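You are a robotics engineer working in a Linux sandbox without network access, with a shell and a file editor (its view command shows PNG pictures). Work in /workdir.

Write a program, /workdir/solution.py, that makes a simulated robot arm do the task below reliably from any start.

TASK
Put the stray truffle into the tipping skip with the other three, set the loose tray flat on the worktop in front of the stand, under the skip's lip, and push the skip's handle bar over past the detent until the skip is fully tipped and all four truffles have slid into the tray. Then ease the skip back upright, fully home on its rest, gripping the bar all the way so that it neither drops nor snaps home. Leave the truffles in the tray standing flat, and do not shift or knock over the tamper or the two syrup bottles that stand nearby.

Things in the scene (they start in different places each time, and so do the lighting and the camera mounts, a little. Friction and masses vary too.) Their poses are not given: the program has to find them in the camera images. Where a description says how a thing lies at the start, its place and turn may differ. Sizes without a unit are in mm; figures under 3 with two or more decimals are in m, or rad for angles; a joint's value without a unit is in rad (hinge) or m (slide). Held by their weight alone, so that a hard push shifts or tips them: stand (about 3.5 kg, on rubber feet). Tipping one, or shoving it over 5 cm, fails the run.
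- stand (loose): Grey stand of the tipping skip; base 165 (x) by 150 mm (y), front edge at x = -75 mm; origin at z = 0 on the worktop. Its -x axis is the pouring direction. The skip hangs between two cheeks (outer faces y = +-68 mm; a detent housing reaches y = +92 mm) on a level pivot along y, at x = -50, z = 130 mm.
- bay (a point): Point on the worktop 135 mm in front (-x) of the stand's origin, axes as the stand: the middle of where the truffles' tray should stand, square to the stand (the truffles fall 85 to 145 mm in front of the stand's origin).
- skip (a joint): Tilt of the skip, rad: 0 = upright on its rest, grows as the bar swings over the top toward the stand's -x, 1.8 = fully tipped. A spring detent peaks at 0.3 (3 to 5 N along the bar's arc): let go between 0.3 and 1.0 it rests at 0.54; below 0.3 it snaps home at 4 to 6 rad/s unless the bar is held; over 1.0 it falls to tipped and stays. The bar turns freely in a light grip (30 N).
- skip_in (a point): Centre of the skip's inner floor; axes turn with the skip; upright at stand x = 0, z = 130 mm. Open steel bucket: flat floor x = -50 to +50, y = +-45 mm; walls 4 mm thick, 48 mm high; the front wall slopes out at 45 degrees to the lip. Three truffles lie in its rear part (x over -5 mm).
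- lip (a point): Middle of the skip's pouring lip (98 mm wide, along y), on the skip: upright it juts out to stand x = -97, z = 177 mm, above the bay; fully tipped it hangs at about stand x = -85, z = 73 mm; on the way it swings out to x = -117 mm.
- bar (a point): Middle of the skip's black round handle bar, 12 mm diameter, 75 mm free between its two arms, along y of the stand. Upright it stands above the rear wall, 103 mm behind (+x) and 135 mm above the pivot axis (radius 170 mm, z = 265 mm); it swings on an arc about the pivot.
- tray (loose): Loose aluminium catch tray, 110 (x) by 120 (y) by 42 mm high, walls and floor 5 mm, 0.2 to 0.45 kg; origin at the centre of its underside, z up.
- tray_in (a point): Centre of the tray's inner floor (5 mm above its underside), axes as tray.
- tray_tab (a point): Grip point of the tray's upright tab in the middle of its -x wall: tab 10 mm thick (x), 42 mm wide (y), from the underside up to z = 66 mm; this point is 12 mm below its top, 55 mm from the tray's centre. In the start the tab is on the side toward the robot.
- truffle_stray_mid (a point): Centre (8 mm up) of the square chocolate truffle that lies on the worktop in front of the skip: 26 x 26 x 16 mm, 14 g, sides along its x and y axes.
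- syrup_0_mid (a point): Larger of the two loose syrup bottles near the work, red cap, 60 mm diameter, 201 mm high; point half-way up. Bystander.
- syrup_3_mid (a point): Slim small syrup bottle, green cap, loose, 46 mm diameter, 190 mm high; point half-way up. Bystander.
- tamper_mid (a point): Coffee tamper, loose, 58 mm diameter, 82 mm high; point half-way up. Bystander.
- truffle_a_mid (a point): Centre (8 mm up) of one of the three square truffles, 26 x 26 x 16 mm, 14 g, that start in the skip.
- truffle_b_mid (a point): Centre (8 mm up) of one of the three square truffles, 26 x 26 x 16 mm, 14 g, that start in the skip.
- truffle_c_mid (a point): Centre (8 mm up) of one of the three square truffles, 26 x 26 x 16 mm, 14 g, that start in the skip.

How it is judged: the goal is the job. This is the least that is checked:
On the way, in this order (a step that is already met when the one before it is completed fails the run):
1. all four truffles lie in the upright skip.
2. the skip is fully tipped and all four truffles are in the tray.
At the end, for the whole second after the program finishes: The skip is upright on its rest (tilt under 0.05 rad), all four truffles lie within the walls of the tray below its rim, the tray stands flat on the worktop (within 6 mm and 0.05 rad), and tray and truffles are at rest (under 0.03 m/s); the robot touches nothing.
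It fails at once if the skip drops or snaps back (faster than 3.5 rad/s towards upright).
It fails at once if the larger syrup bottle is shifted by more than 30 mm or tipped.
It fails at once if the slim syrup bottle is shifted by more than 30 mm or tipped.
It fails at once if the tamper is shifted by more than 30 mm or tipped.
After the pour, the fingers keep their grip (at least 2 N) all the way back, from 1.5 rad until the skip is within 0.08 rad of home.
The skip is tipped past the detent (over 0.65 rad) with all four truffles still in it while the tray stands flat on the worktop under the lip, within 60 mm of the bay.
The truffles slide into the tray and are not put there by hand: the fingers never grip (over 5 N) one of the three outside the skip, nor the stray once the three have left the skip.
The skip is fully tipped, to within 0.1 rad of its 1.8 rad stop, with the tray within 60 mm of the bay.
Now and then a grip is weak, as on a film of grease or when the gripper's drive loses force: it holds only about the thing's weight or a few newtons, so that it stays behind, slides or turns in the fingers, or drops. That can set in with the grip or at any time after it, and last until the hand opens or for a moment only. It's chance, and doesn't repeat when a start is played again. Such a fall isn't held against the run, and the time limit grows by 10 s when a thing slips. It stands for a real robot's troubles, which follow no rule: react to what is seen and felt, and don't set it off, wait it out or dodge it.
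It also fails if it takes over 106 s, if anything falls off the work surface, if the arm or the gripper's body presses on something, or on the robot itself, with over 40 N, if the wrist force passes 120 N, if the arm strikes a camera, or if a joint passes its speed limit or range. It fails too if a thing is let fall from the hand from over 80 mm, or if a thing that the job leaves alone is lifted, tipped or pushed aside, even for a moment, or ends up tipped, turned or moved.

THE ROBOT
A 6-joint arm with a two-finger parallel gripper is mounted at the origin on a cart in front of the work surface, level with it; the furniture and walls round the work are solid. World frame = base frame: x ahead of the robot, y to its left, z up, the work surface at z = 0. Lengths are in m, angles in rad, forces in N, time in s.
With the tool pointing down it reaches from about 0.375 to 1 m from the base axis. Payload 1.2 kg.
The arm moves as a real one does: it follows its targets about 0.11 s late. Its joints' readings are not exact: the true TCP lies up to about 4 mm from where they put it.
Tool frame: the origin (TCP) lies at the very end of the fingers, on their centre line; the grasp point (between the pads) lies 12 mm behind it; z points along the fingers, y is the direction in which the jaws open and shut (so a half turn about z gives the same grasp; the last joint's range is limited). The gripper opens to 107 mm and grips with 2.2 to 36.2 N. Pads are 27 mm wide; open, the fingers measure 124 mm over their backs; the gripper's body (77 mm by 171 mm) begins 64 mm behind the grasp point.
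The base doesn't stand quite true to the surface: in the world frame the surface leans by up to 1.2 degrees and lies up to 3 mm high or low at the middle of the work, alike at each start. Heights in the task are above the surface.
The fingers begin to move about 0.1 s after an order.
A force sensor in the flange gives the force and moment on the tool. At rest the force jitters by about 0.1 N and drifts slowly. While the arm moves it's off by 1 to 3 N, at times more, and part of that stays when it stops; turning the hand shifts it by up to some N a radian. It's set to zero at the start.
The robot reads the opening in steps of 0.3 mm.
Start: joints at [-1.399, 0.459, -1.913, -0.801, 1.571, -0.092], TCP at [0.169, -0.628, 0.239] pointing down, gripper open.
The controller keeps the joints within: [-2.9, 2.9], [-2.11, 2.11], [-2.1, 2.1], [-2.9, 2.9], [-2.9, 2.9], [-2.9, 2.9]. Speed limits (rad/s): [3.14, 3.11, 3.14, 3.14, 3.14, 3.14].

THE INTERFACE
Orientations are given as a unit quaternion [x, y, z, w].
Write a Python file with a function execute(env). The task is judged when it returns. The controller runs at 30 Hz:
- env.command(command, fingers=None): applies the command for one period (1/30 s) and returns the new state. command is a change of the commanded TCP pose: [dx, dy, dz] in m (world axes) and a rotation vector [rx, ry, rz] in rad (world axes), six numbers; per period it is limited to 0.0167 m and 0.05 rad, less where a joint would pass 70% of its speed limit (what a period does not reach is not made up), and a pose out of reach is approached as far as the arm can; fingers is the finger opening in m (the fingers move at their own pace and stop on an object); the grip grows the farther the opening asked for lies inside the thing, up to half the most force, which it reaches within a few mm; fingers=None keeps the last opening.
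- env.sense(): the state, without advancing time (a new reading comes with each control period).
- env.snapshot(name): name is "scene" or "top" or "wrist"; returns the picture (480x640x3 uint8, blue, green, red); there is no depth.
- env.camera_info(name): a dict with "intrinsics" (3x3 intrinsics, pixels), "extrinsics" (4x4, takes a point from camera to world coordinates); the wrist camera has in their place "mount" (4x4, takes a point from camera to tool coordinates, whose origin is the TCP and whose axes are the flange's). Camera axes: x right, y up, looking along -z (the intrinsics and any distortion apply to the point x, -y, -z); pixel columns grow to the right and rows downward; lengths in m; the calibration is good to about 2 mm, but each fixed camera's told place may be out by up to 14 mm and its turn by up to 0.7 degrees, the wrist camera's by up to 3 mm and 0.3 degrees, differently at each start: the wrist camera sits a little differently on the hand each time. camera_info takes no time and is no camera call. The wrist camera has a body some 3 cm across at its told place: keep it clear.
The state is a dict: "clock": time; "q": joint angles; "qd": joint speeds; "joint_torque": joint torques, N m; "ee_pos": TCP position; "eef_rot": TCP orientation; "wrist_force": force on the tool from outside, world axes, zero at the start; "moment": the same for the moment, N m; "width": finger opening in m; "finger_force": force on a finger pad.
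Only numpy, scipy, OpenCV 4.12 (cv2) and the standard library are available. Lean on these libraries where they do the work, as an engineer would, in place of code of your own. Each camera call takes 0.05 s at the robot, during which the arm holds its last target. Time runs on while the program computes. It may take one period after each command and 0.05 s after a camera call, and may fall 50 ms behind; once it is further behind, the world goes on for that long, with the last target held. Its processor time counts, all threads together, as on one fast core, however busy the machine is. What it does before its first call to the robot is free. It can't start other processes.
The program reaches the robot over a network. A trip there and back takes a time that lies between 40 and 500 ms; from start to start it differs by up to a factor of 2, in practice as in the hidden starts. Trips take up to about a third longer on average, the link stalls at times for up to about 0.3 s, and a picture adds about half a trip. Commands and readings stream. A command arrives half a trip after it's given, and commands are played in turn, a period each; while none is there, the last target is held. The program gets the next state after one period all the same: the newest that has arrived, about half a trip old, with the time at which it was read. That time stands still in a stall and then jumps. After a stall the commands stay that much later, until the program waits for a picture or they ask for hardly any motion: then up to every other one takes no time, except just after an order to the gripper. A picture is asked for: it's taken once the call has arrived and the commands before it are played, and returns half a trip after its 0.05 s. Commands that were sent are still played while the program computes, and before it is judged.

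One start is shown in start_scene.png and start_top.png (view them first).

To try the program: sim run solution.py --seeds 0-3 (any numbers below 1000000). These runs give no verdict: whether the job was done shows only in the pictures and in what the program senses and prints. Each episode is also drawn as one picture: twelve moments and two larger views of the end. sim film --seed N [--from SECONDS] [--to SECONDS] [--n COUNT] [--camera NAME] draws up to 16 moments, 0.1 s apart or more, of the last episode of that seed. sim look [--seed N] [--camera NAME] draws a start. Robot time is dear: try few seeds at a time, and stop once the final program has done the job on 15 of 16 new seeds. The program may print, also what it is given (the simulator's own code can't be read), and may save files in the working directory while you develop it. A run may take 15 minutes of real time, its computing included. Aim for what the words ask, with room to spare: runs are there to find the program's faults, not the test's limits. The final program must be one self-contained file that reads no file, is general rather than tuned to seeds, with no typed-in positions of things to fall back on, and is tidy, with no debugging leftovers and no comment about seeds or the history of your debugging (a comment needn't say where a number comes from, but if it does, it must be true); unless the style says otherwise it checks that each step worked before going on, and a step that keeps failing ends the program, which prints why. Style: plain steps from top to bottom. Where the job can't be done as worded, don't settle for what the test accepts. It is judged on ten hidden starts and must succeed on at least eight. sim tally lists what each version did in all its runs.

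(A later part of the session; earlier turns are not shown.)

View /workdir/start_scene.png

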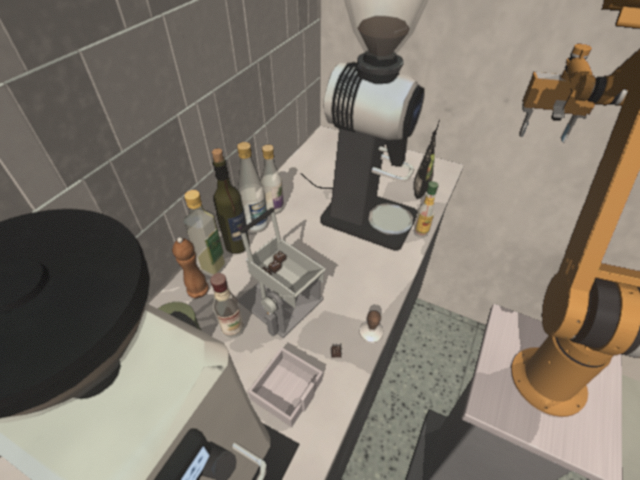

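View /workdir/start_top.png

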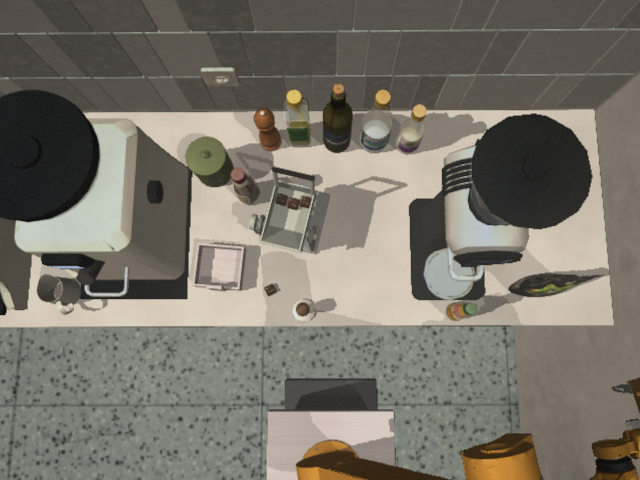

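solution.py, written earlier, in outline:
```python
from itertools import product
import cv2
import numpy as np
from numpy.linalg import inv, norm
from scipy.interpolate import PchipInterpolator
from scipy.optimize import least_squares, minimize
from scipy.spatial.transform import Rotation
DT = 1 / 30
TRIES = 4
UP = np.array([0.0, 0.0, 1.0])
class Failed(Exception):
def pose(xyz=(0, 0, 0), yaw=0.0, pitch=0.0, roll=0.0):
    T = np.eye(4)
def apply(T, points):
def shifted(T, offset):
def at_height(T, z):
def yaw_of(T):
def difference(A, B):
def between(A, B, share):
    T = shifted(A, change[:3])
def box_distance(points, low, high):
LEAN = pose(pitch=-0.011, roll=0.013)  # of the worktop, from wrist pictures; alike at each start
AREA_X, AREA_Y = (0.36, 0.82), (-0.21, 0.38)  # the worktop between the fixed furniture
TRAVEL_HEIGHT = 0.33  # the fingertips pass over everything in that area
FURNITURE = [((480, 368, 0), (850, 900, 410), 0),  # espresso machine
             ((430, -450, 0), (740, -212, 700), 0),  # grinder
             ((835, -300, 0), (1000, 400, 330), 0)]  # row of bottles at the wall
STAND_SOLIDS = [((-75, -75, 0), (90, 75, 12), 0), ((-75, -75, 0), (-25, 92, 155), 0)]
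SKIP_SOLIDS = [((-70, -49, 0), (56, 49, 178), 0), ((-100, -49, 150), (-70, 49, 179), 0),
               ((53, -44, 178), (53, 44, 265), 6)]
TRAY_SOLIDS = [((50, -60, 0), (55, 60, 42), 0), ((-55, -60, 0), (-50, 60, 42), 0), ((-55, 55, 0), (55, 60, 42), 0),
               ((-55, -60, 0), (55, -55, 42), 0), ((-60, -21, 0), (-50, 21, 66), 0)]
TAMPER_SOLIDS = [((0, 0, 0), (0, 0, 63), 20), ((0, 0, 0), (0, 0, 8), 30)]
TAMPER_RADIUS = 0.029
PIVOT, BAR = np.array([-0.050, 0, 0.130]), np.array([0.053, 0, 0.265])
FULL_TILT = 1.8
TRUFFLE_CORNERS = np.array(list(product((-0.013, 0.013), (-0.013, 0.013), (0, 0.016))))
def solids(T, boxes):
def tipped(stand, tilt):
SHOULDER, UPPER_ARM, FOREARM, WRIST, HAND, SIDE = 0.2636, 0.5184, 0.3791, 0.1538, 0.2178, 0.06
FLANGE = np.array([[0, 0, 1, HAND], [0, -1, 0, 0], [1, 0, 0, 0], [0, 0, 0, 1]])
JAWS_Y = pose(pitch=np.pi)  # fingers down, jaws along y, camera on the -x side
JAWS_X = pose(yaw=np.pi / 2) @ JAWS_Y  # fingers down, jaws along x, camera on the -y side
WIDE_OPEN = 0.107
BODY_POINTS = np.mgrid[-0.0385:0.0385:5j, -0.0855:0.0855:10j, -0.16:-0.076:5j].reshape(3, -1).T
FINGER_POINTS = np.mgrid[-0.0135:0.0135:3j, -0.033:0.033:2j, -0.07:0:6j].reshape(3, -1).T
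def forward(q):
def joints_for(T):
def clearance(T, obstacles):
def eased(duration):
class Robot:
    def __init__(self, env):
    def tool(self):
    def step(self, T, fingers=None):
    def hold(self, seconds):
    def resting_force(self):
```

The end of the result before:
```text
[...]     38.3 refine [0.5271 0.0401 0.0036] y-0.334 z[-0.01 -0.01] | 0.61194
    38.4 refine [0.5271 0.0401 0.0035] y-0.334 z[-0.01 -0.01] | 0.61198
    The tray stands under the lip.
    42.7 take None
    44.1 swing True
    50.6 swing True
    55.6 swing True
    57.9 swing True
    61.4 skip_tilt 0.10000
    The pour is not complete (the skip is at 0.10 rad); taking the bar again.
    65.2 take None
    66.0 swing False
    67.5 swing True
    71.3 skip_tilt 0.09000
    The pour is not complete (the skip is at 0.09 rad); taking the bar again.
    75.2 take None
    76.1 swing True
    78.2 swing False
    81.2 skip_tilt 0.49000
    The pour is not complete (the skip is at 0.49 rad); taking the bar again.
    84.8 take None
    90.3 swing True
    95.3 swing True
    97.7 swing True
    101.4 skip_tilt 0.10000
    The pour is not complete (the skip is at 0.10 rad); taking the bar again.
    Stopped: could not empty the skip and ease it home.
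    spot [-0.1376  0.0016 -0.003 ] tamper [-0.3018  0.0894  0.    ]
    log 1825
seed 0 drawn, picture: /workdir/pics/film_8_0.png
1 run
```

View /workdir/pics/film_8_0.png

```bash
cd /workdir; cat > lg.py <<'E'
from solution import *
import pickle,sys
np.set_printoptions(precision=1,suppress=True,linewidth=200)
L,V,EV=pickle.load(open(f'd/r_{sys.argv[1]}.pkl','rb'));S=dict(EV)['locate_stand']
a,b,n=map(float,sys.argv[2:5])
for name,s,h in [l for l in L if a<l[1]['clock']<b][::int(n)]:
    p=apply(inv(S),s['ee_pos'])*1000;f=s['wrist_force']@S[:3,:3];x=s['moment']@S[:3,:3]*100
    if h:
        f=(s['wrist_force']-h[2])@S[:3,:3];an=.919+h[0]
        x='tilt %.2f Frad %.1f Ftan %.1f give %s'%(h[0],f@(np.cos(an),0,np.sin(an)),f@(-np.sin(an),0,np.cos(an)),h[1]@S[:3,:3]*1000)
    print('%.2f'%s['clock'],name[:5],p,f,'w%.1f g%.1f'%(s['width']*1000,s['finger_force']),x)
I=[v[1] for v in V[1:13]];I+=[0*I[0]]*(-len(I)%3)
cv2.imwrite('m.png',cv2.convertScaleAbs(np.vstack([np.hstack(I[i:i+3]) for i in range(0,len(I),3)]),alpha=1.3))
E
python3 lg.py 1825 13 22 7;python3 lg.py 1825 27 36 6; python3 lg.py 1825 41 60 8; python3 lg.py 1825 64 68 5;  python3 lg.py 1825 74 79 4
```

View /workdir/m.png

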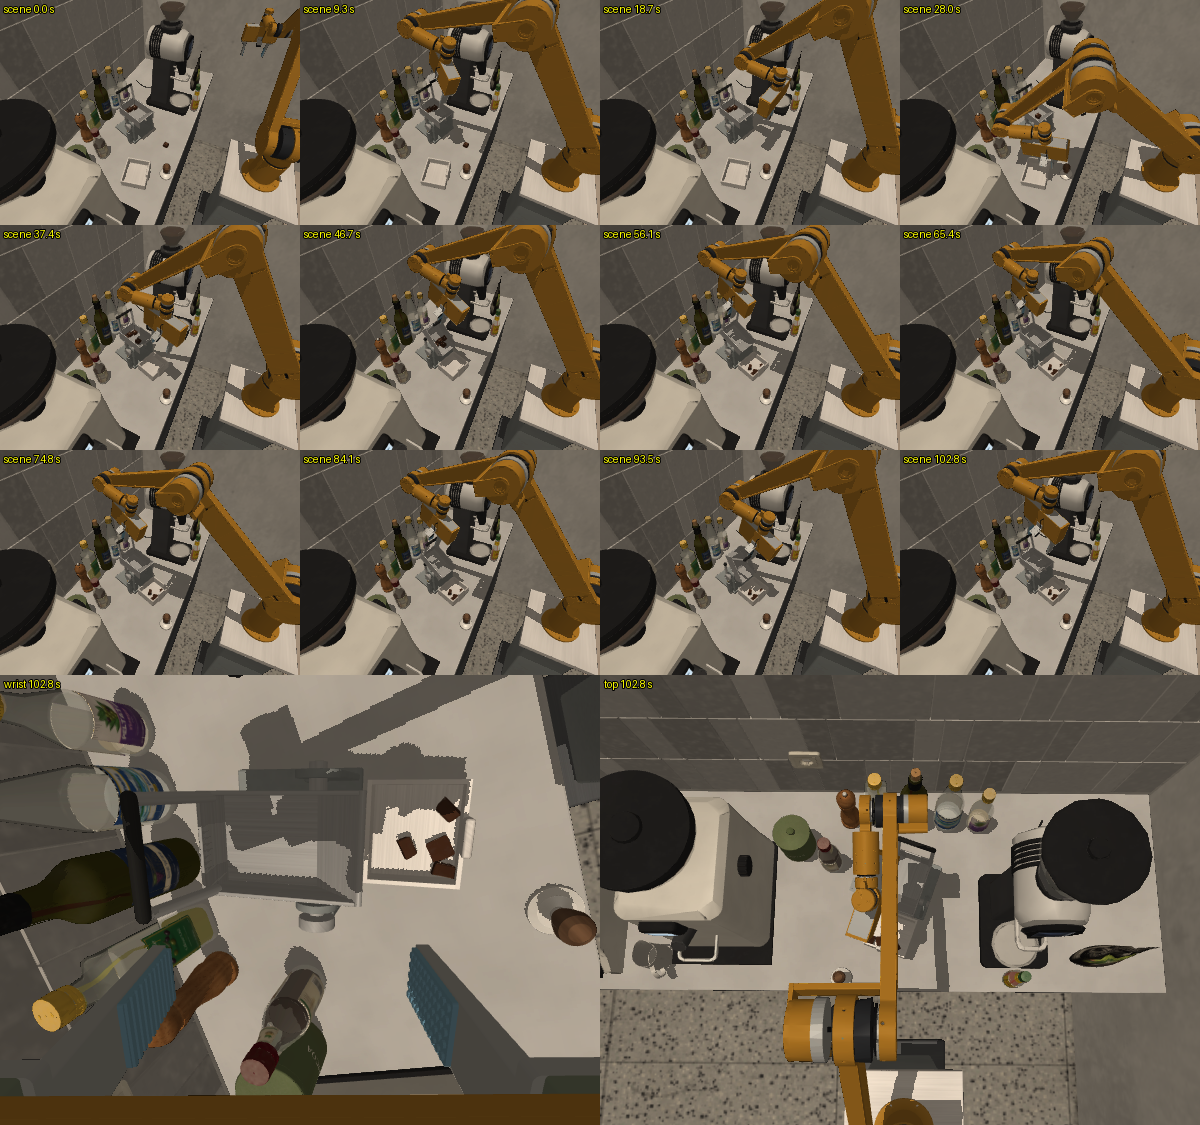

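```text
13.56  [-197.9  -29.2  204.8] [ 8.  -9.   1.4] w106.8 g0.0 [-33.4 -16.9   3.2]
13.78  [-198.   -29.2  204.8] [ 8.1 -8.7  1.4] w106.8 g0.0 [-33.3 -16.2   3.4]
14.03  [-198.4  -30.2  198.1] [ 7.7 -8.8  0.8] w65.0 g0.0 [-31.  -14.7   3.4]
14.25  [-198.3  -30.6  190.8] [ 8.  -8.7  2.5] w49.1 g0.0 [-32.7 -18.1   3.4]
14.49  [-198.   -31.3  130.1] [ 7.8 -8.3  1.8] w49.1 g0.0 [-32.7 -16.2   3. ]
14.72 appro [-200.3  -33.    50.2] [ 8.  -9.7  0. ] w49.1 g0.0 [-33.8 -14.3   2. ]
14.97 appro [-200.1  -33.2   34.6] [ 7.7 -9.   1.2] w49.1 g0.0 [-33.8 -16.6   3.5]
15.19 appro [-199.3  -32.9   35.7] [ 7.5 -8.9  1.1] w49.1 g0.0 [-33.9 -13.5   2.4]
15.43 appro [-199.4  -32.9   35.4] [ 7.8 -9.1  1.2] w49.1 g0.0 [-33.6 -15.7   2.5]
15.67 appro [-199.3  -33.    30.2] [ 8.6 -8.5  0.8] w49.1 g0.0 [-31.6 -16.5   2.7]
15.89 appro [-199.8  -33.3   17.3] [ 7.8 -8.5  1.1] w49.1 g0.0 [-32.5 -15.3   3.8]
16.11 grip [-200.2  -33.6    6.5] [ 7.7 -8.8  1.1] w49.1 g0.0 [-32.  -13.9   3.1]
16.36 grip [-200.2  -33.6    4.5] [ 7.8 -8.8  1.4] w37.7 g0.0 [-33.1 -15.4   4. ]
16.60 grip [-200.1  -33.6    4.5] [ 7.9 -8.9  1.4] w22.8 g18.0 [-33.  -15.3   2.8]
16.83  [-200.1  -33.6    4.5] [ 7.6 -8.8  1.1] w22.8 g18.0 [-33.6 -14.4   3.3]
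17.07  [-199.9  -33.5    5.8] [ 8.  -9.   0.7] w22.8 g18.0 [-31.5 -15.9   3. ]
17.29  [-199.5  -33.1   24.5] [ 7.8 -9.   0.4] w22.8 g18.0 [-31.2 -16.7   3. ]
17.52  [-199.2  -32.9   35.3] [ 7.7 -9.7 -0.1] w22.8 g18.0 [-35.5 -13.1   2.3]
17.75  [-199.7  -33.    34.8] [ 7.5 -9.4 -0.1] w22.8 g18.0 [-33.8 -14.2   2.3]
17.99  [-200.5  -33.2   37. ] [ 7.6 -8.6 -0.6] w22.8 g18.0 [-32.4 -14.    2.8]
18.21  [-200.2  -32.4   88. ] [ 7.  -9.5 -0.6] w22.8 g18.0 [-32.  -12.6   2.8]
18.47  [-198.5  -30.6  181.1] [ 8.  -8.6  0.1] w22.8 g18.0 [-32.1 -15.9   3.4]
18.69  [-198.   -29.9  224.8] [ 7.5 -8.7  1.2] w22.8 g18.0 [-32.3 -14.2   3.4]
18.91  [-183.1  -27.1  225.3] [ 7.1 -9.4  0.8] w22.8 g18.0 [-36.5  -5.1   3. ]
19.15  [-106.7  -12.5  223.8] [  7.2 -10.7   1.6] w22.8 g18.0 [-34.9  -8.6   1.2]
19.39  [-41.6   0.1 220.1] [ 8.2 -9.8  1.3] w22.8 g18.0 [-33.5 -13.6   0.4]
19.61  [-35.2   1.2 218.4] [ 7.4 -9.3  3. ] w22.8 g18.0 [-33.3  -7.6  -0.2]
19.87 appro [-36.    0.4 170.3] [  6.9 -11.    0.1] w22.8 g18.0 [-35.8   1.   -0.3]
20.08 appro [-35.5   0.4 164.8] [ 7.  -9.8  2.1] w22.8 g18.0 [-34.3  -2.9   0.1]
20.33 appro [-35.3   0.5 165.1] [ 7.1 -9.8  2.2] w22.8 g18.0 [-35.1  -2.9  -0.6]
20.56 appro [-35.3   0.5 164.7] [ 7.5 -9.9  2.3] w22.8 g18.0 [-33.9  -5.    0.2]
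20.79 appro [-35.4   0.3 157. ] [  7.3 -10.3   2.3] w22.8 g18.0 [-36.2  -4.6  -1. ]
21.02 appro [-35.6   0.2 147.3] [ 7.  -9.9  2.2] w22.8 g18.0 [-34.6  -3.6  -1.1]
21.27 open_ [-35.7   0.  140. ] [ 7.4 -9.9  2.4] w22.8 g18.0 [-35.7  -4.    0.5]
21.50 open_ [-35.6   0.  139.6] [ 6.9 -9.8  2.4] w37.4 g0.0 [-33.4  -4.2  -0.2]
21.73  [-35.6   0.  139.6] [ 7.1 -9.7  2.6] w40.1 g0.0 [-34.2  -4.4  -0. ]
21.96  [-36.5  -0.1 144.7] [ 6.9 -9.3 -0.2] w40.1 g0.0 [-33.1   0.9  -2.5]
27.15 place [-248.6  142.8  248.8] [ 1.6  1.1 -1.4] w42.3 g0.0 [10.7 -3.3  0.7]
27.33 place [-249.6  150.1  244.6] [ 0.1 -0.1  0.5] w40.1 g0.0 [-4.3  2.3 -0.1]
27.55 place [-250.4  159.8  231. ] [-0.3  0.4  0.3] w40.1 g0.0 [ 1.3  1.1 -0.8]
27.73 place [-249.7  160.2  209.2] [-0.8 -0.2  1.2] w40.1 g0.0 [-2.   3.  -0.4]
27.94 appro [-250.3  158.9  136. ] [-0.2 -0.9  0.3] w40.1 g0.0 [1.  0.1 1.7]
28.15 appro [-251.8  157.2   83.3] [ 0.4  0.4 -2.2] w40.1 g0.0 [-0.   1.1  1.1]
28.34 appro [-251.1  157.7   80.2] [-0.1  0.3  0.3] w40.1 g0.0 [0.  0.3 0.3]
28.42 appro [-250.9  157.9   80.6] [-0.2  0.2  0.4] w40.1 g0.0 [-0.   0.5  0.2]
28.74 appro [-250.9  157.8   80.4] [0.1 0.2 0.1] w40.1 g0.0 [ 0.9 -0.4 -0.5]
28.94 appro [-251.1  157.7   79.7] [0.2 0.4 0.5] w40.1 g0.0 [ 0.1 -0.8  0.2]
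29.14 appro [-251.1  157.6   73.5] [ 0.5 -0.2  0.6] w40.1 g0.0 [-1.1 -0.2 -0.7]
29.34 appro [-251.4  157.3   61.4] [-0.3  0.6  0.8] w40.1 g0.0 [ 1.5  0.3 -0.4]
29.55 appro [-251.4  157.1   49.3] [-0.7  0.7 -0. ] w40.1 g0.0 [2.4 2.5 1.1]
29.74 grip [-251.5  156.9   38.6] [0.3 0.9 0.1] w40.1 g0.0 [ 2.3 -1.5  0.9]
29.93 grip [-251.6  156.8   34.4] [-0.4  0.5  0.3] w39.3 g0.0 [0.4 0.7 0.8]
30.14 grip [-251.6  156.8   34.4] [-0.8 -0.1  1.6] w10.0 g18.1 [-3.  -2.8 -0. ]
30.33 place [-251.6  156.8   34.4] [-0.8  0.   2.6] w10.0 g18.1 [ 2.8 -7.3 -1. ]
30.54 place [-251.6  156.8   34.4] [-0.7 -0.1  1.6] w10.0 g18.1 [-0.9 -2.5 -0.4]
30.73 place [-251.5  156.9   35.8] [-0.5  0.5 -4.1] w10.0 g18.1 [-8.9 14.9 -0. ]
30.95 place [-251.3  157.2   49.7] [-0.4  0.  -3.1] w10.0 g18.1 [-9.2 16.   0.6]
31.15 place [-251.3  157.2   51.5] [ 0.3 -0.  -4.1] w10.0 g18.1 [-9.6 15.9  0.5]
31.34 place [-251.5  157.1   51.2] [ 0.2 -0.  -4.3] w10.0 g18.1 [-10.8  15.4  -1. ]
31.54 place [-250.9  149.7   49.8] [-0.1  1.7 -3.4] w10.0 g18.1 [ 6.7 20.   2.5]
31.73 place [-243.3  119.5   50.7] [ 0.7  1.3 -3. ] w10.0 g18.1 [-5.7 14.3 -0.3]
31.82 place [-238.6  103.9   51. ] [ 1.8  1.3 -3.7] w10.0 g18.1 [-5.  14.6  0.7]
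32.15 place [-222.5   59.5   51.1] [ 1.6  1.9 -3.6] w10.0 g18.1 [18.4 19.6  5.2]
32.35 appro [-210.5   31.8   50.8] [ 2.6 -0.1 -4.4] w10.0 g18.1 [-2.  10.8  1.1]
32.54 appro [-196.6    4.4   51.1] [ 4.3 -1.3 -3.4] w10.0 g18.1 [-16.3  -0.5  -2. ]
32.75 appro [-194.2    0.2   51.1] [ 4.  -0.5 -3.3] w10.0 g18.1 [-3.   5.9  0.1]
32.94 appro [-194.1    0.4   51.2] [ 3.4 -0.6 -3.4] w10.0 g18.1 [-3.6  6.5  0. ]
33.15 appro [-194.3    0.3   50.6] [ 3.8 -0.3 -3. ] w10.0 g18.1 [-3.   7.4  0.9]
33.33 appro [-194.2    0.3   43.8] [ 4.3 -0.1 -3.8] w10.0 g18.1 [-0.8  5.2  2.2]
33.55 appro [-194.4    0.1   40.5] [ 3.9 -0.3 -3.8] w10.0 g18.1 [-1.7  6.7  0.5]
33.75 appro [-194.3    0.1   40.5] [ 4.  -0.4 -3.8] w10.0 g18.1 [-1.4  6.4  0.3]
33.94 appro [-194.1    0.2   40.7] [ 3.8 -0.5 -3.7] w10.0 g18.1 [-2.1  6.4 -0.2]
34.15 appro [-193.8    0.2   40.5] [ 4.2 -0.3 -3.4] w10.0 g18.1 [-1.5  5.3  0.5]
34.35 appro [-193.8    0.1   39. ] [ 4.6 -0.5 -3.7] w10.0 g18.1 [-2.5  5.1  0.9]
34.53 appro [-194.     0.1   37.4] [ 3.9 -0.7 -3.3] w10.0 g18.1 [-2.8  5.2 -0.5]
34.74 appro [-194.     0.    35.9] [ 4.1 -0.1 -2.8] w10.0 g18.1 [-1.2  4.6  0.7]
34.94 appro [-194.1   -0.    34.5] [ 4.3 -0.4 -3.7] w10.0 g18.1 [-0.8  3.5 -0.4]
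35.15 open_ [-194.1   -0.1   33.7] [3.5 0.1 1.9] w10.0 g18.1 [-5.3 -0.7  4. ]
35.34 open_ [-193.9   -0.    33.5] [ 4.3 -0.5  0.2] w11.4 g0.0 [ -3.5 -12.8  -0. ]
35.55 open_ [-193.9   -0.    32.8] [ 4.2 -0.7  0.2] w29.5 g0.0 [ -2.9 -13.    0.3]
35.74 place [-193.9   -0.    32.8] [ 4.3 -1.  -0.1] w30.1 g0.0 [ -3.3 -14.3   0.1]
35.92 place [-194.2   -0.1   33.7] [ 4.1 -0.8 -0.3] w30.1 g0.0 [ -4.4 -13.3   1.6]
41.03 appro [ 49.    0.6 275.1] [ 3.6 -0.2  1.5] w45.0 g0.0 tilt 0.00 Frad 3.3 Ftan -2.0 give [0. 0. 0.]
41.30 appro [ 54.2   0.1 260.3] [ 4.4 -0.5  1.2] w45.0 g0.0 tilt 0.00 Frad 3.6 Ftan -2.7 give [0. 0. 0.]
41.58 take [ 58.7  -0.  248.3] [ 3.6 -0.3  1. ] w45.0 g0.0 tilt 0.00 Frad 3.0 Ftan -2.2 give [0. 0. 0.]
41.83 grip [ 59.1   0.  247.9] [ 0.1 -0.1  0.1] w45.0 g0.0 tilt 0.00 Frad 0.1 Ftan -0.0 give [0. 0. 0.]
42.10 grip [ 59.1   0.  247.9] [ 0.1 -0.2 -0. ] w27.1 g0.0 tilt 0.00 Frad 0.1 Ftan -0.1 give [0. 0. 0.]
42.38 grip [ 59.3   0.1 248. ] [ 0.6 -0.3  0.1] w11.4 g18.1 tilt 0.00 Frad 0.4 Ftan -0.4 give [0. 0. 0.]
42.63 take [ 59.3   0.1 248. ] [ 0.3 -0.4 -0.3] w11.4 g18.1 tilt 0.00 Frad -0.1 Ftan -0.4 give [0. 0. 0.]
42.88 swing [ 59.3   0.1 248. ] [ 0.3 -0.3 -1.3] w11.4 g18.1 tilt 0.01 Frad -0.9 Ftan -1.0 give [0. 0. 0.]
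43.17 swing [ 58.5  -0.  248.6] [ 1.8  1.  -1.7] w11.4 g18.1 tilt 0.07 Frad -0.5 Ftan -2.4 give [0. 0. 0.]
43.43 swing [ 50.2   0.  254.6] [ 1.6  0.7 -3.9] w11.4 g18.1 tilt 0.13 Frad -2.6 Ftan -3.3 give [-0.  0. -0.]
43.71 swing [ 41.1   0.1 260.6] [ 5.6  0.9 -4.2] w11.4 g18.1 tilt 0.20 Frad -1.3 Ftan -6.8 give [-0.  0. -0.]
43.88 swing [ 35.1   0.1 263.6] [ 6.6  1.  -5.2] w11.4 g18.1 tilt 0.25 Frad -2.2 Ftan -8.1 give [-0.  0. -0.]
44.23 swing [ 24.5   0.1 269.7] [ 4.5  1.  -0.6] w11.4 g18.1 tilt 0.26 Frad 1.2 Ftan -4.4 give [-0.   0.  -0.1]
44.51 swing [ 22.3   0.1 270.6] [6.8 1.7 3.9] w11.4 g18.1 tilt 0.32 Frad 5.9 Ftan -5.2 give [-0.   0.1 -0. ]
44.77 swing [ 13.2   0.2 274.5] [4.4 1.2 4.2] w11.4 g18.1 tilt 0.39 Frad 5.3 Ftan -3.2 give [0.1 0.1 0.3]
45.04 swing [  2.3   0.3 278.4] [3.9 1.1 5.3] w11.4 g18.1 tilt 0.45 Frad 6.0 Ftan -2.7 give [0.2 0.2 0.7]
45.30 swing [ -8.3   0.4 281.5] [2.6 1.4 6.3] w11.4 g18.1 tilt 0.52 Frad 6.6 Ftan -1.7 give [0.2 0.3 1. ]
45.56 swing [-18.9   0.5 283.5] [3.5 0.8 5.4] w11.4 g18.1 tilt 0.59 Frad 5.6 Ftan -3.2 give [0.3 0.3 1.3]
45.84 swing [-29.8   0.6 285.2] [3.3 1.7 6.7] w11.4 g18.1 tilt 0.65 Frad 6.7 Ftan -3.3 give [0.3 0.4 1.6]
46.10 swing [-39.9   0.6 286.1] [3.1 1.1 5.3] w11.4 g18.1 tilt 0.72 Frad 5.0 Ftan -3.4 give [0.3 0.5 2. ]
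46.38 swing [-51.8   0.6 285.8] [2.5 1.4 5.2] w11.4 g18.1 tilt 0.78 Frad 4.8 Ftan -3.1 give [0.2 0.6 2.3]
46.62 swing [-62.    0.7 284.9] [2.5 1.2 6. ] w11.4 g18.1 tilt 0.85 Frad 5.4 Ftan -3.6 give [0.2 0.6 2.5]
46.88 swing [-73.2   0.8 283.1] [1.7 2.4 5.1] w11.4 g18.1 tilt 0.92 Frad 4.5 Ftan -3.0 give [0.2 0.7 2.6]
47.17 swing [-84.8   0.9 280.3] [1.6 2.2 3.1] w11.4 g18.1 tilt 0.98 Frad 2.4 Ftan -2.5 give [0.1 0.8 2.7]
47.42 swing [-95.3   0.8 277.4] [1.7 2.  2.6] w11.4 g18.1 tilt 1.05 Frad 1.8 Ftan -2.5 give [0.1 0.8 2.8]
47.71 swing [-106.6    0.8  273.5] [1.2 1.6 1.7] w11.4 g18.1 tilt 1.12 Frad 1.0 Ftan -1.9 give [0.1 0.8 2.8]
47.95 swing [-115.9    0.8  269.6] [2.2 2.1 0.8] w11.4 g18.1 tilt 1.18 Frad -0.4 Ftan -2.3 give [0.1 0.9 2.8]
48.22 swing [-126.2    0.7  264.3] [1.  0.6 0.3] w11.4 g18.1 tilt 1.25 Frad -0.3 Ftan -1.0 give [0.1 0.9 2.8]
48.50 swing [-135.9    0.8  258.5] [1.4 0.2 2. ] w11.4 g18.1 tilt 1.32 Frad 0.7 Ftan -2.4 give [0.1 0.9 2.8]
48.77 swing [-145.4    0.9  252. ] [1.4 0.5 1.4] w11.4 g18.1 tilt 1.38 Frad 0.1 Ftan -2.0 give [0.1 0.9 2.8]
49.03 swing [-154.3    0.9  244.9] [1.5 0.4 2.1] w11.4 g18.1 tilt 1.45 Frad 0.4 Ftan -2.5 give [0.1 0.9 2.8]
49.29 swing [-162.2    1.   237.5] [1.6 0.4 1. ] w11.4 g18.1 tilt 1.51 Frad -0.5 Ftan -1.8 give [0.1 0.9 2.8]
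49.58 swing [-170.5    1.   228.8] [1.4 0.7 0.8] w11.4 g18.1 tilt 1.58 Frad -0.6 Ftan -1.5 give [0.1 0.9 2.8]
49.83 swing [-177.4    1.   220.7] [1.7 0.8 1. ] w11.4 g18.1 tilt 1.65 Frad -0.9 Ftan -1.8 give [0.1 0.9 2.8]
50.09 swing [-184.     1.   212.2] [1.8 1.9 0.1] w11.4 g18.1 tilt 1.71 Frad -1.5 Ftan -1.0 give [0.1 0.9 2.8]
50.36 swing [-190.1    1.1  202.3] [1.  1.8 1.3] w11.4 g18.1 tilt 1.78 Frad -0.4 Ftan -1.6 give [0.1 0.9 2.8]
50.62  [-195.2    1.1  192.7] [0.3 2.6 1. ] w11.4 g18.1 tilt 1.80 Frad 0.2 Ftan -1.0 give [0.1 0.9 2.8]
50.91  [-198.6    1.   185.6] [0.9 2.4 0.6] w11.4 g18.1 tilt 1.80 Frad -0.6 Ftan -0.9 give [0.1 0.9 2.8]
51.17  [-198.6    1.   185.5] [0.7 2.4 0.3] w11.4 g18.1 tilt 1.80 Frad -0.5 Ftan -0.5 give [0.1 1.  2.8]
51.42 swing [-198.6    1.   185.5] [0.7 2.4 0.2] w11.4 g18.1 tilt 1.79 Frad -0.6 Ftan -0.5 give [0.1 1.  2.8]
51.70 swing [-198.2    1.1  186.6] [ 1.4  1.  -0.9] w11.4 g18.1 tilt 1.70 Frad -1.7 Ftan 0.0 give [0.1 1.  2.8]
51.97 swing [-191.6    1.   199.4] [ 1.6  0.8 -4.3] w11.4 g18.1 tilt 1.61 Frad -3.8 Ftan 2.6 give [0.2 1.1 2.8]
52.23 swing [-183.4    0.9  213. ] [-0.5  1.1 -2.9] w11.4 g18.1 tilt 1.52 Frad -1.5 Ftan 2.5 give [0.3 1.1 2.7]
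52.50 swing [-174.1    0.9  225.6] [-3.2 -0.5  0.4] w11.4 g18.1 tilt 1.42 Frad 2.6 Ftan 2.0 give [0.3 1.1 2.7]
52.77 swing [-163.3    0.8  237.9] [-4.8 -0.5  1.8] w11.4 g18.1 tilt 1.33 Frad 4.4 Ftan 2.6 give [0.2 1.1 2.8]
53.02 swing [-152.5    0.7  248.2] [-5.6 -1.2  3.6] w11.4 g18.1 tilt 1.24 Frad 6.1 Ftan 2.6 give [0. 1. 3.]
53.31 swing [-138.2    0.7  258.3] [-3.4 -1.7  2.2] w11.4 g18.1 tilt 1.15 Frad 3.6 Ftan 1.9 give [-0.1  0.9  3.2]
53.57 swing [-125.     0.7  265.6] [-3.3 -3.1  2. ] w11.4 g18.1 tilt 1.05 Frad 3.1 Ftan 2.2 give [-0.2  0.8  3.4]
53.83 swing [-110.9    0.7  272.4] [-3.  -3.6  1.5] w11.4 g18.1 tilt 0.96 Frad 2.4 Ftan 2.4 give [-0.2  0.7  3.5]
54.11 swing [-95.8   0.7 278.3] [-1.4 -3.3  1.6] w11.4 g18.1 tilt 0.87 Frad 1.8 Ftan 1.1 give [-0.2  0.6  3.6]
54.37 swing [-81.1   0.7 282.3] [-1.8 -2.3  0.8] w11.4 g18.1 tilt 0.78 Frad 1.0 Ftan 1.6 give [-0.3  0.5  3.7]
54.63 swing [-65.7   0.7 285.1] [-0.8 -2.4 -0.4] w11.4 g18.1 tilt 0.68 Frad -0.3 Ftan 0.8 give [-0.3  0.4  3.7]
54.91 swing [-49.6   0.6 286.5] [-1.4 -1.7  0.7] w11.4 g18.1 tilt 0.59 Frad 0.6 Ftan 1.4 give [-0.3  0.4  3.7]
55.17 swing [-33.9   0.5 286.3] [-0.6 -1.8  1.1] w11.4 g18.1 tilt 0.50 Frad 1.0 Ftan 0.7 give [-0.3  0.4  3.7]
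55.42 swing [-19.3   0.5 284.7] [-0.6 -1.7  1.2] w11.4 g18.1 tilt 0.41 Frad 1.0 Ftan 0.9 give [-0.3  0.4  3.7]
55.70 swing [ -4.8   0.3 281.9] [-2.8 -2.8  2.9] w11.4 g18.1 tilt 0.40 Frad 2.1 Ftan 3.4 give [-0.2  0.4  3.7]
55.97 swing [ -1.9   0.3 281.1] [-4.3 -3.1  0.5] w11.4 g18.1 tilt 0.36 Frad -0.7 Ftan 4.3 give [-0.2  0.3  3.8]
56.22 swing [  4.4   0.3 279.5] [-2.2 -3.2 -1.2] w11.4 g18.1 tilt 0.30 Frad -1.8 Ftan 1.7 give [-0.3  0.2  3.7]
56.51 swing [ 13.5   0.2 276.6] [-1.4 -2.6  1. ] w11.4 g18.1 tilt 0.25 Frad 0.3 Ftan 1.7 give [-0.3  0.1  3.7]
56.77 swing [ 21.8   0.2 273.3] [ 0.2 -2.2  0.2] w11.4 g18.1 tilt 0.20 Frad 0.3 Ftan -0.1 give [-0.3  0.1  3.7]
57.04 swing [ 30.2   0.2 269.5] [ 0.4 -1.5 -0.2] w11.4 g18.1 tilt 0.15 Frad -0.0 Ftan -0.4 give [-0.3  0.   3.7]
57.31 swing [ 37.9   0.2 265.4] [ 0.5 -2.6 -0.8] w11.4 g18.1 tilt 0.10 Frad -0.4 Ftan -0.9 give [-0.3  0.   3.7]
57.57 swing [ 45.2   0.2 261.2] [-0.  -2.  -0.3] w11.4 g18.1 tilt 0.04 Frad -0.2 Ftan -0.1 give [-0.3  0.   3.7]
57.83 swing [ 52.6   0.1 256.4] [-0.9 -1.6  0.5] w11.4 g18.1 tilt 0.00 Frad -0.1 Ftan 1.0 give [-0.3  0.   3.7]
58.11  [ 57.9   0.1 252.4] [-3.9 -1.2  3.7] w11.4 g18.1 tilt -0.00 Frad 0.6 Ftan 5.3 give [-0.3  0.   3.7]
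58.36 open_ [ 58.    0.1 252.4] [-5.4 -1.5  3.4] w11.4 g18.1 tilt -0.00 Frad -0.5 Ftan 6.4 give [-0.3  0.   3.7]
58.63 open_ [ 59.3   0.5 251.9] [-0.3 -0.4 -0.1] w22.8 g0.0 tilt -0.00 Frad -0.2 Ftan 0.2 give [-0.3  0.   3.7]
58.91  [ 59.4   0.4 251.7] [-0.1  0.  -0.4] w45.0 g0.0 tilt -0.00 Frad -0.4 Ftan -0.1 give [-0.3  0.   3.7]
59.17  [ 59.3   0.2 251.7] [-0.3  0.1 -0.3] w45.0 g0.0 tilt -0.00 Frad -0.4 Ftan 0.0 give [-0.3  0.   3.7]
59.42  [ 52.1  -0.5 270.8] [ 0.7 -0.4 -0.8] w45.0 g0.0 tilt -0.00 Frad -0.2 Ftan -1.0 give [-0.3  0.   3.7]
59.69  [ 42.2   0.1 298.9] [ 0.9  0.5 -0.3] w45.0 g0.0 tilt -0.00 Frad 0.3 Ftan -0.9 give [-0.3  0.   3.7]
59.97  [ 41.7   0.2 310.7] [ 0.9 -1.1 -0.7] w45.0 g0.0 tilt -0.00 Frad -0.0 Ftan -1.1 give [-0.3  0.   3.7]
64.01 take [ 43.1   0.  262.8] [ 3.9 -0.6  1.3] w45.0 g0.0 tilt 0.10 Frad 3.1 Ftan -2.6 give [0. 0. 0.]
64.17 take [ 44.6  -0.  257.8] [ 3.5 -0.5  1.7] w45.0 g0.0 tilt 0.10 Frad 3.3 Ftan -2.1 give [0. 0. 0.]
64.34 grip [ 44.9   0.  257.6] [-0.1 -0.1  0.3] w45.0 g0.0 tilt 0.10 Frad 0.2 Ftan 0.3 give [0. 0. 0.]
64.50 grip [ 45.    0.  257.7] [-0.  -0.   0.3] w45.0 g0.0 tilt 0.10 Frad 0.3 Ftan 0.2 give [0. 0. 0.]
64.67 grip [ 46.4  -0.1 258.3] [12.1  0.3 13.6] w25.7 g9.0 tilt 0.10 Frad 17.9 Ftan -3.2 give [0. 0. 0.]
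64.83 grip [ 49.9  -0.1 263.2] [14.1  1.3 15.8] w9.5 g18.8 tilt 0.10 Frad 20.9 Ftan -3.7 give [0. 0. 0.]
65.00 take [ 49.9  -0.1 263.3] [13.6  1.4 15.6] w9.5 g18.8 tilt 0.10 Frad 20.4 Ftan -3.4 give [0.4 0.1 0.6]
65.17 take [ 50.   -0.1 263.3] [12.9  1.3 14.5] w9.5 g18.7 tilt 0.10 Frad 19.1 Ftan -3.4 give [0.9 0.1 1.4]
65.34 swing [ 49.7  -0.1 263.9] [10.6  1.4 11.5] w9.5 g18.3 tilt 0.10 Frad 15.3 Ftan -3.0 give [1.3 0.2 2.1]
65.50 swing [ 49.7  -0.1 264.1] [ 9.9  1.3 10.1] w9.2 g18.1 tilt 0.14 Frad 13.7 Ftan -3.6 give [1.6 0.2 2.6]
65.57 swing [ 49.6  -0.1 264.2] [ 9.9  1.5 10.7] w9.2 g18.1 tilt 0.18 Frad 14.0 Ftan -3.9 give [1.9 0.3 3.1]
65.83 swing [ 45.2  -0.1 267.3] [9.4 1.4 9.4] w9.2 g17.8 tilt 0.21 Frad 12.5 Ftan -4.5 give [2.1 0.4 3.7]
65.99 swing [ 43.6  -0.2 268.3] [12.2  1.9 11.1] w8.9 g18.1 tilt 0.25 Frad 15.0 Ftan -6.8 give [2.4 0.4 4.2]
66.17 swing [ 37.4  -0.1 272. ] [10.6  1.7  8.4] w8.7 g17.2 tilt 0.24 Frad 12.0 Ftan -6.3 give [2.6 0.5 4.7]
66.33 swing [ 31.7   0.1 274.5] [9.3 2.1 6.6] w8.7 g16.5 tilt 0.21 Frad 9.9 Ftan -5.6 give [2.8 0.6 5.2]
66.49 swing [ 28.9   0.2 275.9] [9.1 1.7 4.4] w8.4 g15.9 tilt 0.18 Frad 8.1 Ftan -6.0 give [2.9 0.6 5.4]
66.67 swing [ 31.2   0.3 275.4] [ 7.8 -0.4  2.7] w8.4 g15.5 tilt 0.14 Frad 6.2 Ftan -5.5 give [3.  0.7 5.6]
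66.83 swing [ 36.3   0.1 273.5] [ 6.9 -0.5  4.2] w8.4 g15.8 tilt 0.11 Frad 7.2 Ftan -3.7 give [3.2 0.7 5.9]
66.99 swing [ 40.5   0.1 271.1] [ 4.8 -0.   4.2] w8.4 g16.0 tilt 0.08 Frad 6.1 Ftan -1.7 give [3.3 0.7 6.1]
67.16 swing [ 45.    0.1 268.3] [ 4.7 -0.3  4.3] w8.4 g16.2 tilt 0.04 Frad 6.2 Ftan -1.4 give [3.4 0.6 6.2]
67.33 swing [ 49.9   0.1 265. ] [ 3.9 -1.8  5.1] w8.1 g16.0 tilt 0.01 Frad 6.5 Ftan -0.1 give [3.6 0.6 6.4]
67.51 swing [ 54.5   0.1 261.7] [ 0.8 -1.9 10.3] w7.9 g17.6 tilt 0.00 Frad 8.7 Ftan 5.6 give [3.7 0.5 6.6]
67.66  [ 55.5   0.2 261.3] [-10.6  -2.7  18.3] w8.1 g21.0 tilt 0.00 Frad 8.1 Ftan 19.6 give [3.7 0.5 6.7]
67.84  [ 58.6   0.3 261.2] [-11.8  -3.1  26.2] w8.1 g22.9 tilt 0.00 Frad 13.7 Ftan 25.3 give [3.7 0.5 6.7]
74.03 take [ 45.6  -0.  258.3] [ 3.8 -0.6  1.3] w45.0 g0.0 tilt 0.09 Frad 3.2 Ftan -2.5 give [0. 0. 0.]
74.15 take [ 46.1  -0.  256.8] [ 4.  -0.9  1.8] w45.0 g0.0 tilt 0.09 Frad 3.6 Ftan -2.4 give [0. 0. 0.]
74.30 grip [ 46.4   0.  256.9] [-0.2  0.   0. ] w45.0 g0.0 tilt 0.09 Frad -0.1 Ftan 0.1 give [0. 0. 0.]
74.38 grip [ 46.4   0.  257. ] [-0.1 -0.3  0. ] w45.0 g0.0 tilt 0.09 Frad -0.1 Ftan 0.1 give [0. 0. 0.]
74.56 grip [ 46.4   0.  257. ] [-0.2 -0.1  0.2] w33.6 g0.0 tilt 0.09 Frad 0.1 Ftan 0.3 give [0. 0. 0.]
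74.70 grip [ 51.1  -0.  261.5] [12.6  1.4 12.8] w10.3 g18.6 tilt 0.09 Frad 17.5 Ftan -3.8 give [0. 0. 0.]
74.83 grip [ 51.2  -0.1 262.2] [11.5  1.2 13.1] w10.3 g18.7 tilt 0.09 Frad 17.2 Ftan -2.7 give [0. 0. 0.]
74.96 take [ 51.2  -0.1 262.2] [11.4  1.3 13.1] w10.3 g18.7 tilt 0.09 Frad 17.2 Ftan -2.7 give [0.3 0.  0.5]
75.08 take [ 51.2  -0.1 262.2] [11.5  1.4 13.4] w10.3 g18.7 tilt 0.09 Frad 17.5 Ftan -2.6 give [0.6 0.1 1. ]
75.21 swing [ 51.2  -0.1 262.2] [11.3  1.  12.8] w10.3 g18.6 tilt 0.09 Frad 16.8 Ftan -2.8 give [1.  0.1 1.5]
75.36 swing [ 50.8  -0.1 262.6] [ 9.1  1.1 10.1] w10.3 g18.5 tilt 0.10 Frad 13.3 Ftan -2.5 give [1.3 0.2 2. ]
75.49 swing [ 50.8  -0.1 262.7] [8.5 1.  8.8] w10.3 g18.4 tilt 0.13 Frad 11.9 Ftan -3.0 give [1.5 0.2 2.4]
75.63 swing [ 50.5  -0.1 262.9] [9.9 1.3 9.9] w10.3 g18.5 tilt 0.17 Frad 13.4 Ftan -4.1 give [1.7 0.2 2.7]
75.76 swing [ 47.9  -0.2 264.7] [ 9.9  2.4 10.5] w10.3 g18.5 tilt 0.20 Frad 13.8 Ftan -4.3 give [1.9 0.3 3.1]
75.90 swing [ 43.   -0.1 268.1] [9.5 2.  9.4] w10.0 g18.4 tilt 0.23 Frad 12.4 Ftan -4.8 give [2.  0.4 3.5]
76.03 swing [ 38.8  -0.1 270.7] [9.8 1.6 7.7] w10.0 g18.1 tilt 0.25 Frad 11.0 Ftan -6.0 give [2.2 0.5 3.9]
76.17 swing [ 33.5   0.  273. ] [9.1 2.2 5.4] w9.8 g17.7 tilt 0.25 Frad 8.6 Ftan -6.3 give [2.3 0.5 4.2]
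76.28 swing [ 29.6   0.2 274.7] [7.9 2.1 3.6] w9.8 g17.4 tilt 0.26 Frad 6.3 Ftan -6.0 give [2.4 0.6 4.4]
76.43 swing [ 28.2   0.1 276.5] [9.  1.7 7.4] w9.8 g17.8 tilt 0.29 Frad 10.1 Ftan -5.8 give [2.5 0.6 4.6]
76.57 swing [ 27.1  -0.  277.6] [10.1  1.3  9.7] w9.5 g18.2 tilt 0.32 Frad 12.5 Ftan -6.4 give [2.6 0.7 5. ]
76.69 swing [ 23.    0.  279.3] [8.9 1.4 8.7] w9.5 g17.9 tilt 0.35 Frad 10.9 Ftan -6.0 give [2.8 0.7 5.3]
76.83 swing [ 17.2   0.2 281.4] [8.3 1.4 6.3] w9.2 g17.4 tilt 0.39 Frad 8.3 Ftan -6.3 give [2.8 0.7 5.6]
76.96 swing [ 12.6   0.1 284.3] [ 9.4  1.  15.5] w9.2 g19.2 tilt 0.42 Frad 17.2 Ftan -5.5 give [2.9 0.8 5.9]
77.08 swing [  7.1   0.1 286.7] [ 5.8  0.5 14.1] w8.9 g19.0 tilt 0.45 Frad 14.9 Ftan -2.9 give [3.  0.8 6.4]
77.22 swing [  1.3   0.2 288.7] [ 5.5  1.5 14.1] w8.7 g19.0 tilt 0.49 Frad 14.9 Ftan -3.1 give [3.1 0.8 6.9]
77.36 swing [ -4.    0.2 290.4] [ 5.5  0.7 15.1] w8.4 g19.1 tilt 0.52 Frad 15.6 Ftan -3.5 give [3.2 0.9 7.5]
77.49 swing [ -9.8   0.3 292. ] [ 4.4  1.1 14.8] w8.4 g19.0 tilt 0.55 Frad 15.2 Ftan -3.0 give [3.2 0.9 8. ]
77.63 swing [-15.9   0.4 293.5] [ 2.7  0.6 14.1] w8.1 g19.0 tilt 0.59 Frad 14.2 Ftan -1.8 give [3.3 0.9 8.5]
77.77 swing [-21.3   0.5 294.6] [ 3.9  0.5 15.1] w7.9 g18.8 tilt 0.62 Frad 15.2 Ftan -3.4 give [3.3 1.  9. ]
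77.89 swing [-26.6   0.5 295.4] [ 4.1  0.3 14.8] w7.6 g18.6 tilt 0.65 Frad 14.8 Ftan -4.1 give [3.3 1.  9.5]
78.03 swing [-32.7   0.6 296.3] [ 2.6  0.2 15.1] w7.3 g18.5 tilt 0.69 Frad 15.0 Ftan -3.1 give [ 3.3  1.  10.1]
78.15 swing [-37.7   0.6 296.9] [ 2.   1.3 15.8] w7.0 g18.6 tilt 0.72 Frad 15.7 Ftan -3.1 give [ 3.3  1.  10.6]
78.28  [-43.5   0.7 297.4] [ 2.2  0.9 16.8] w6.8 g18.8 tilt 0.73 Frad 16.6 Ftan -3.6 give [ 3.3  1.1 10.9]
78.42  [-49.6   0.7 297.9] [ 1.3  1.1 17.1] w6.5 g18.3 tilt 0.73 Frad 16.9 Ftan -2.7 give [ 3.3  1.1 10.9]
78.56  [-53.2   0.8 298.1] [ 0.7  0.3 15.6] w5.7 g16.9 tilt 0.73 Frad 15.5 Ftan -2.0 give [ 3.3  1.1 10.9]
78.70  [-53.4   0.8 298.1] [ 0.5  0.3 16.8] w5.7 g17.5 tilt 0.73 Frad 16.7 Ftan -1.9 give [ 3.3  1.1 10.9]
78.82 open_ [-53.4   0.8 298.1] [ 0.3  0.3 17. ] w5.7 g17.5 tilt 0.73 Frad 17.0 Ftan -1.7 give [ 3.3  1.1 10.9]
78.88 open_ [-53.4   0.8 298.1] [ 0.4  0.4 17. ] w5.7 g17.5 tilt 0.73 Frad 16.9 Ftan -1.9 give [ 3.3  1.1 10.9]
78.88 open_ [-53.4   0.8 298.1] [ 0.4  0.4 17. ] w5.7 g17.5 tilt 0.73 Frad 16.9 Ftan -1.9 give [ 3.3  1.1 10.9]
```

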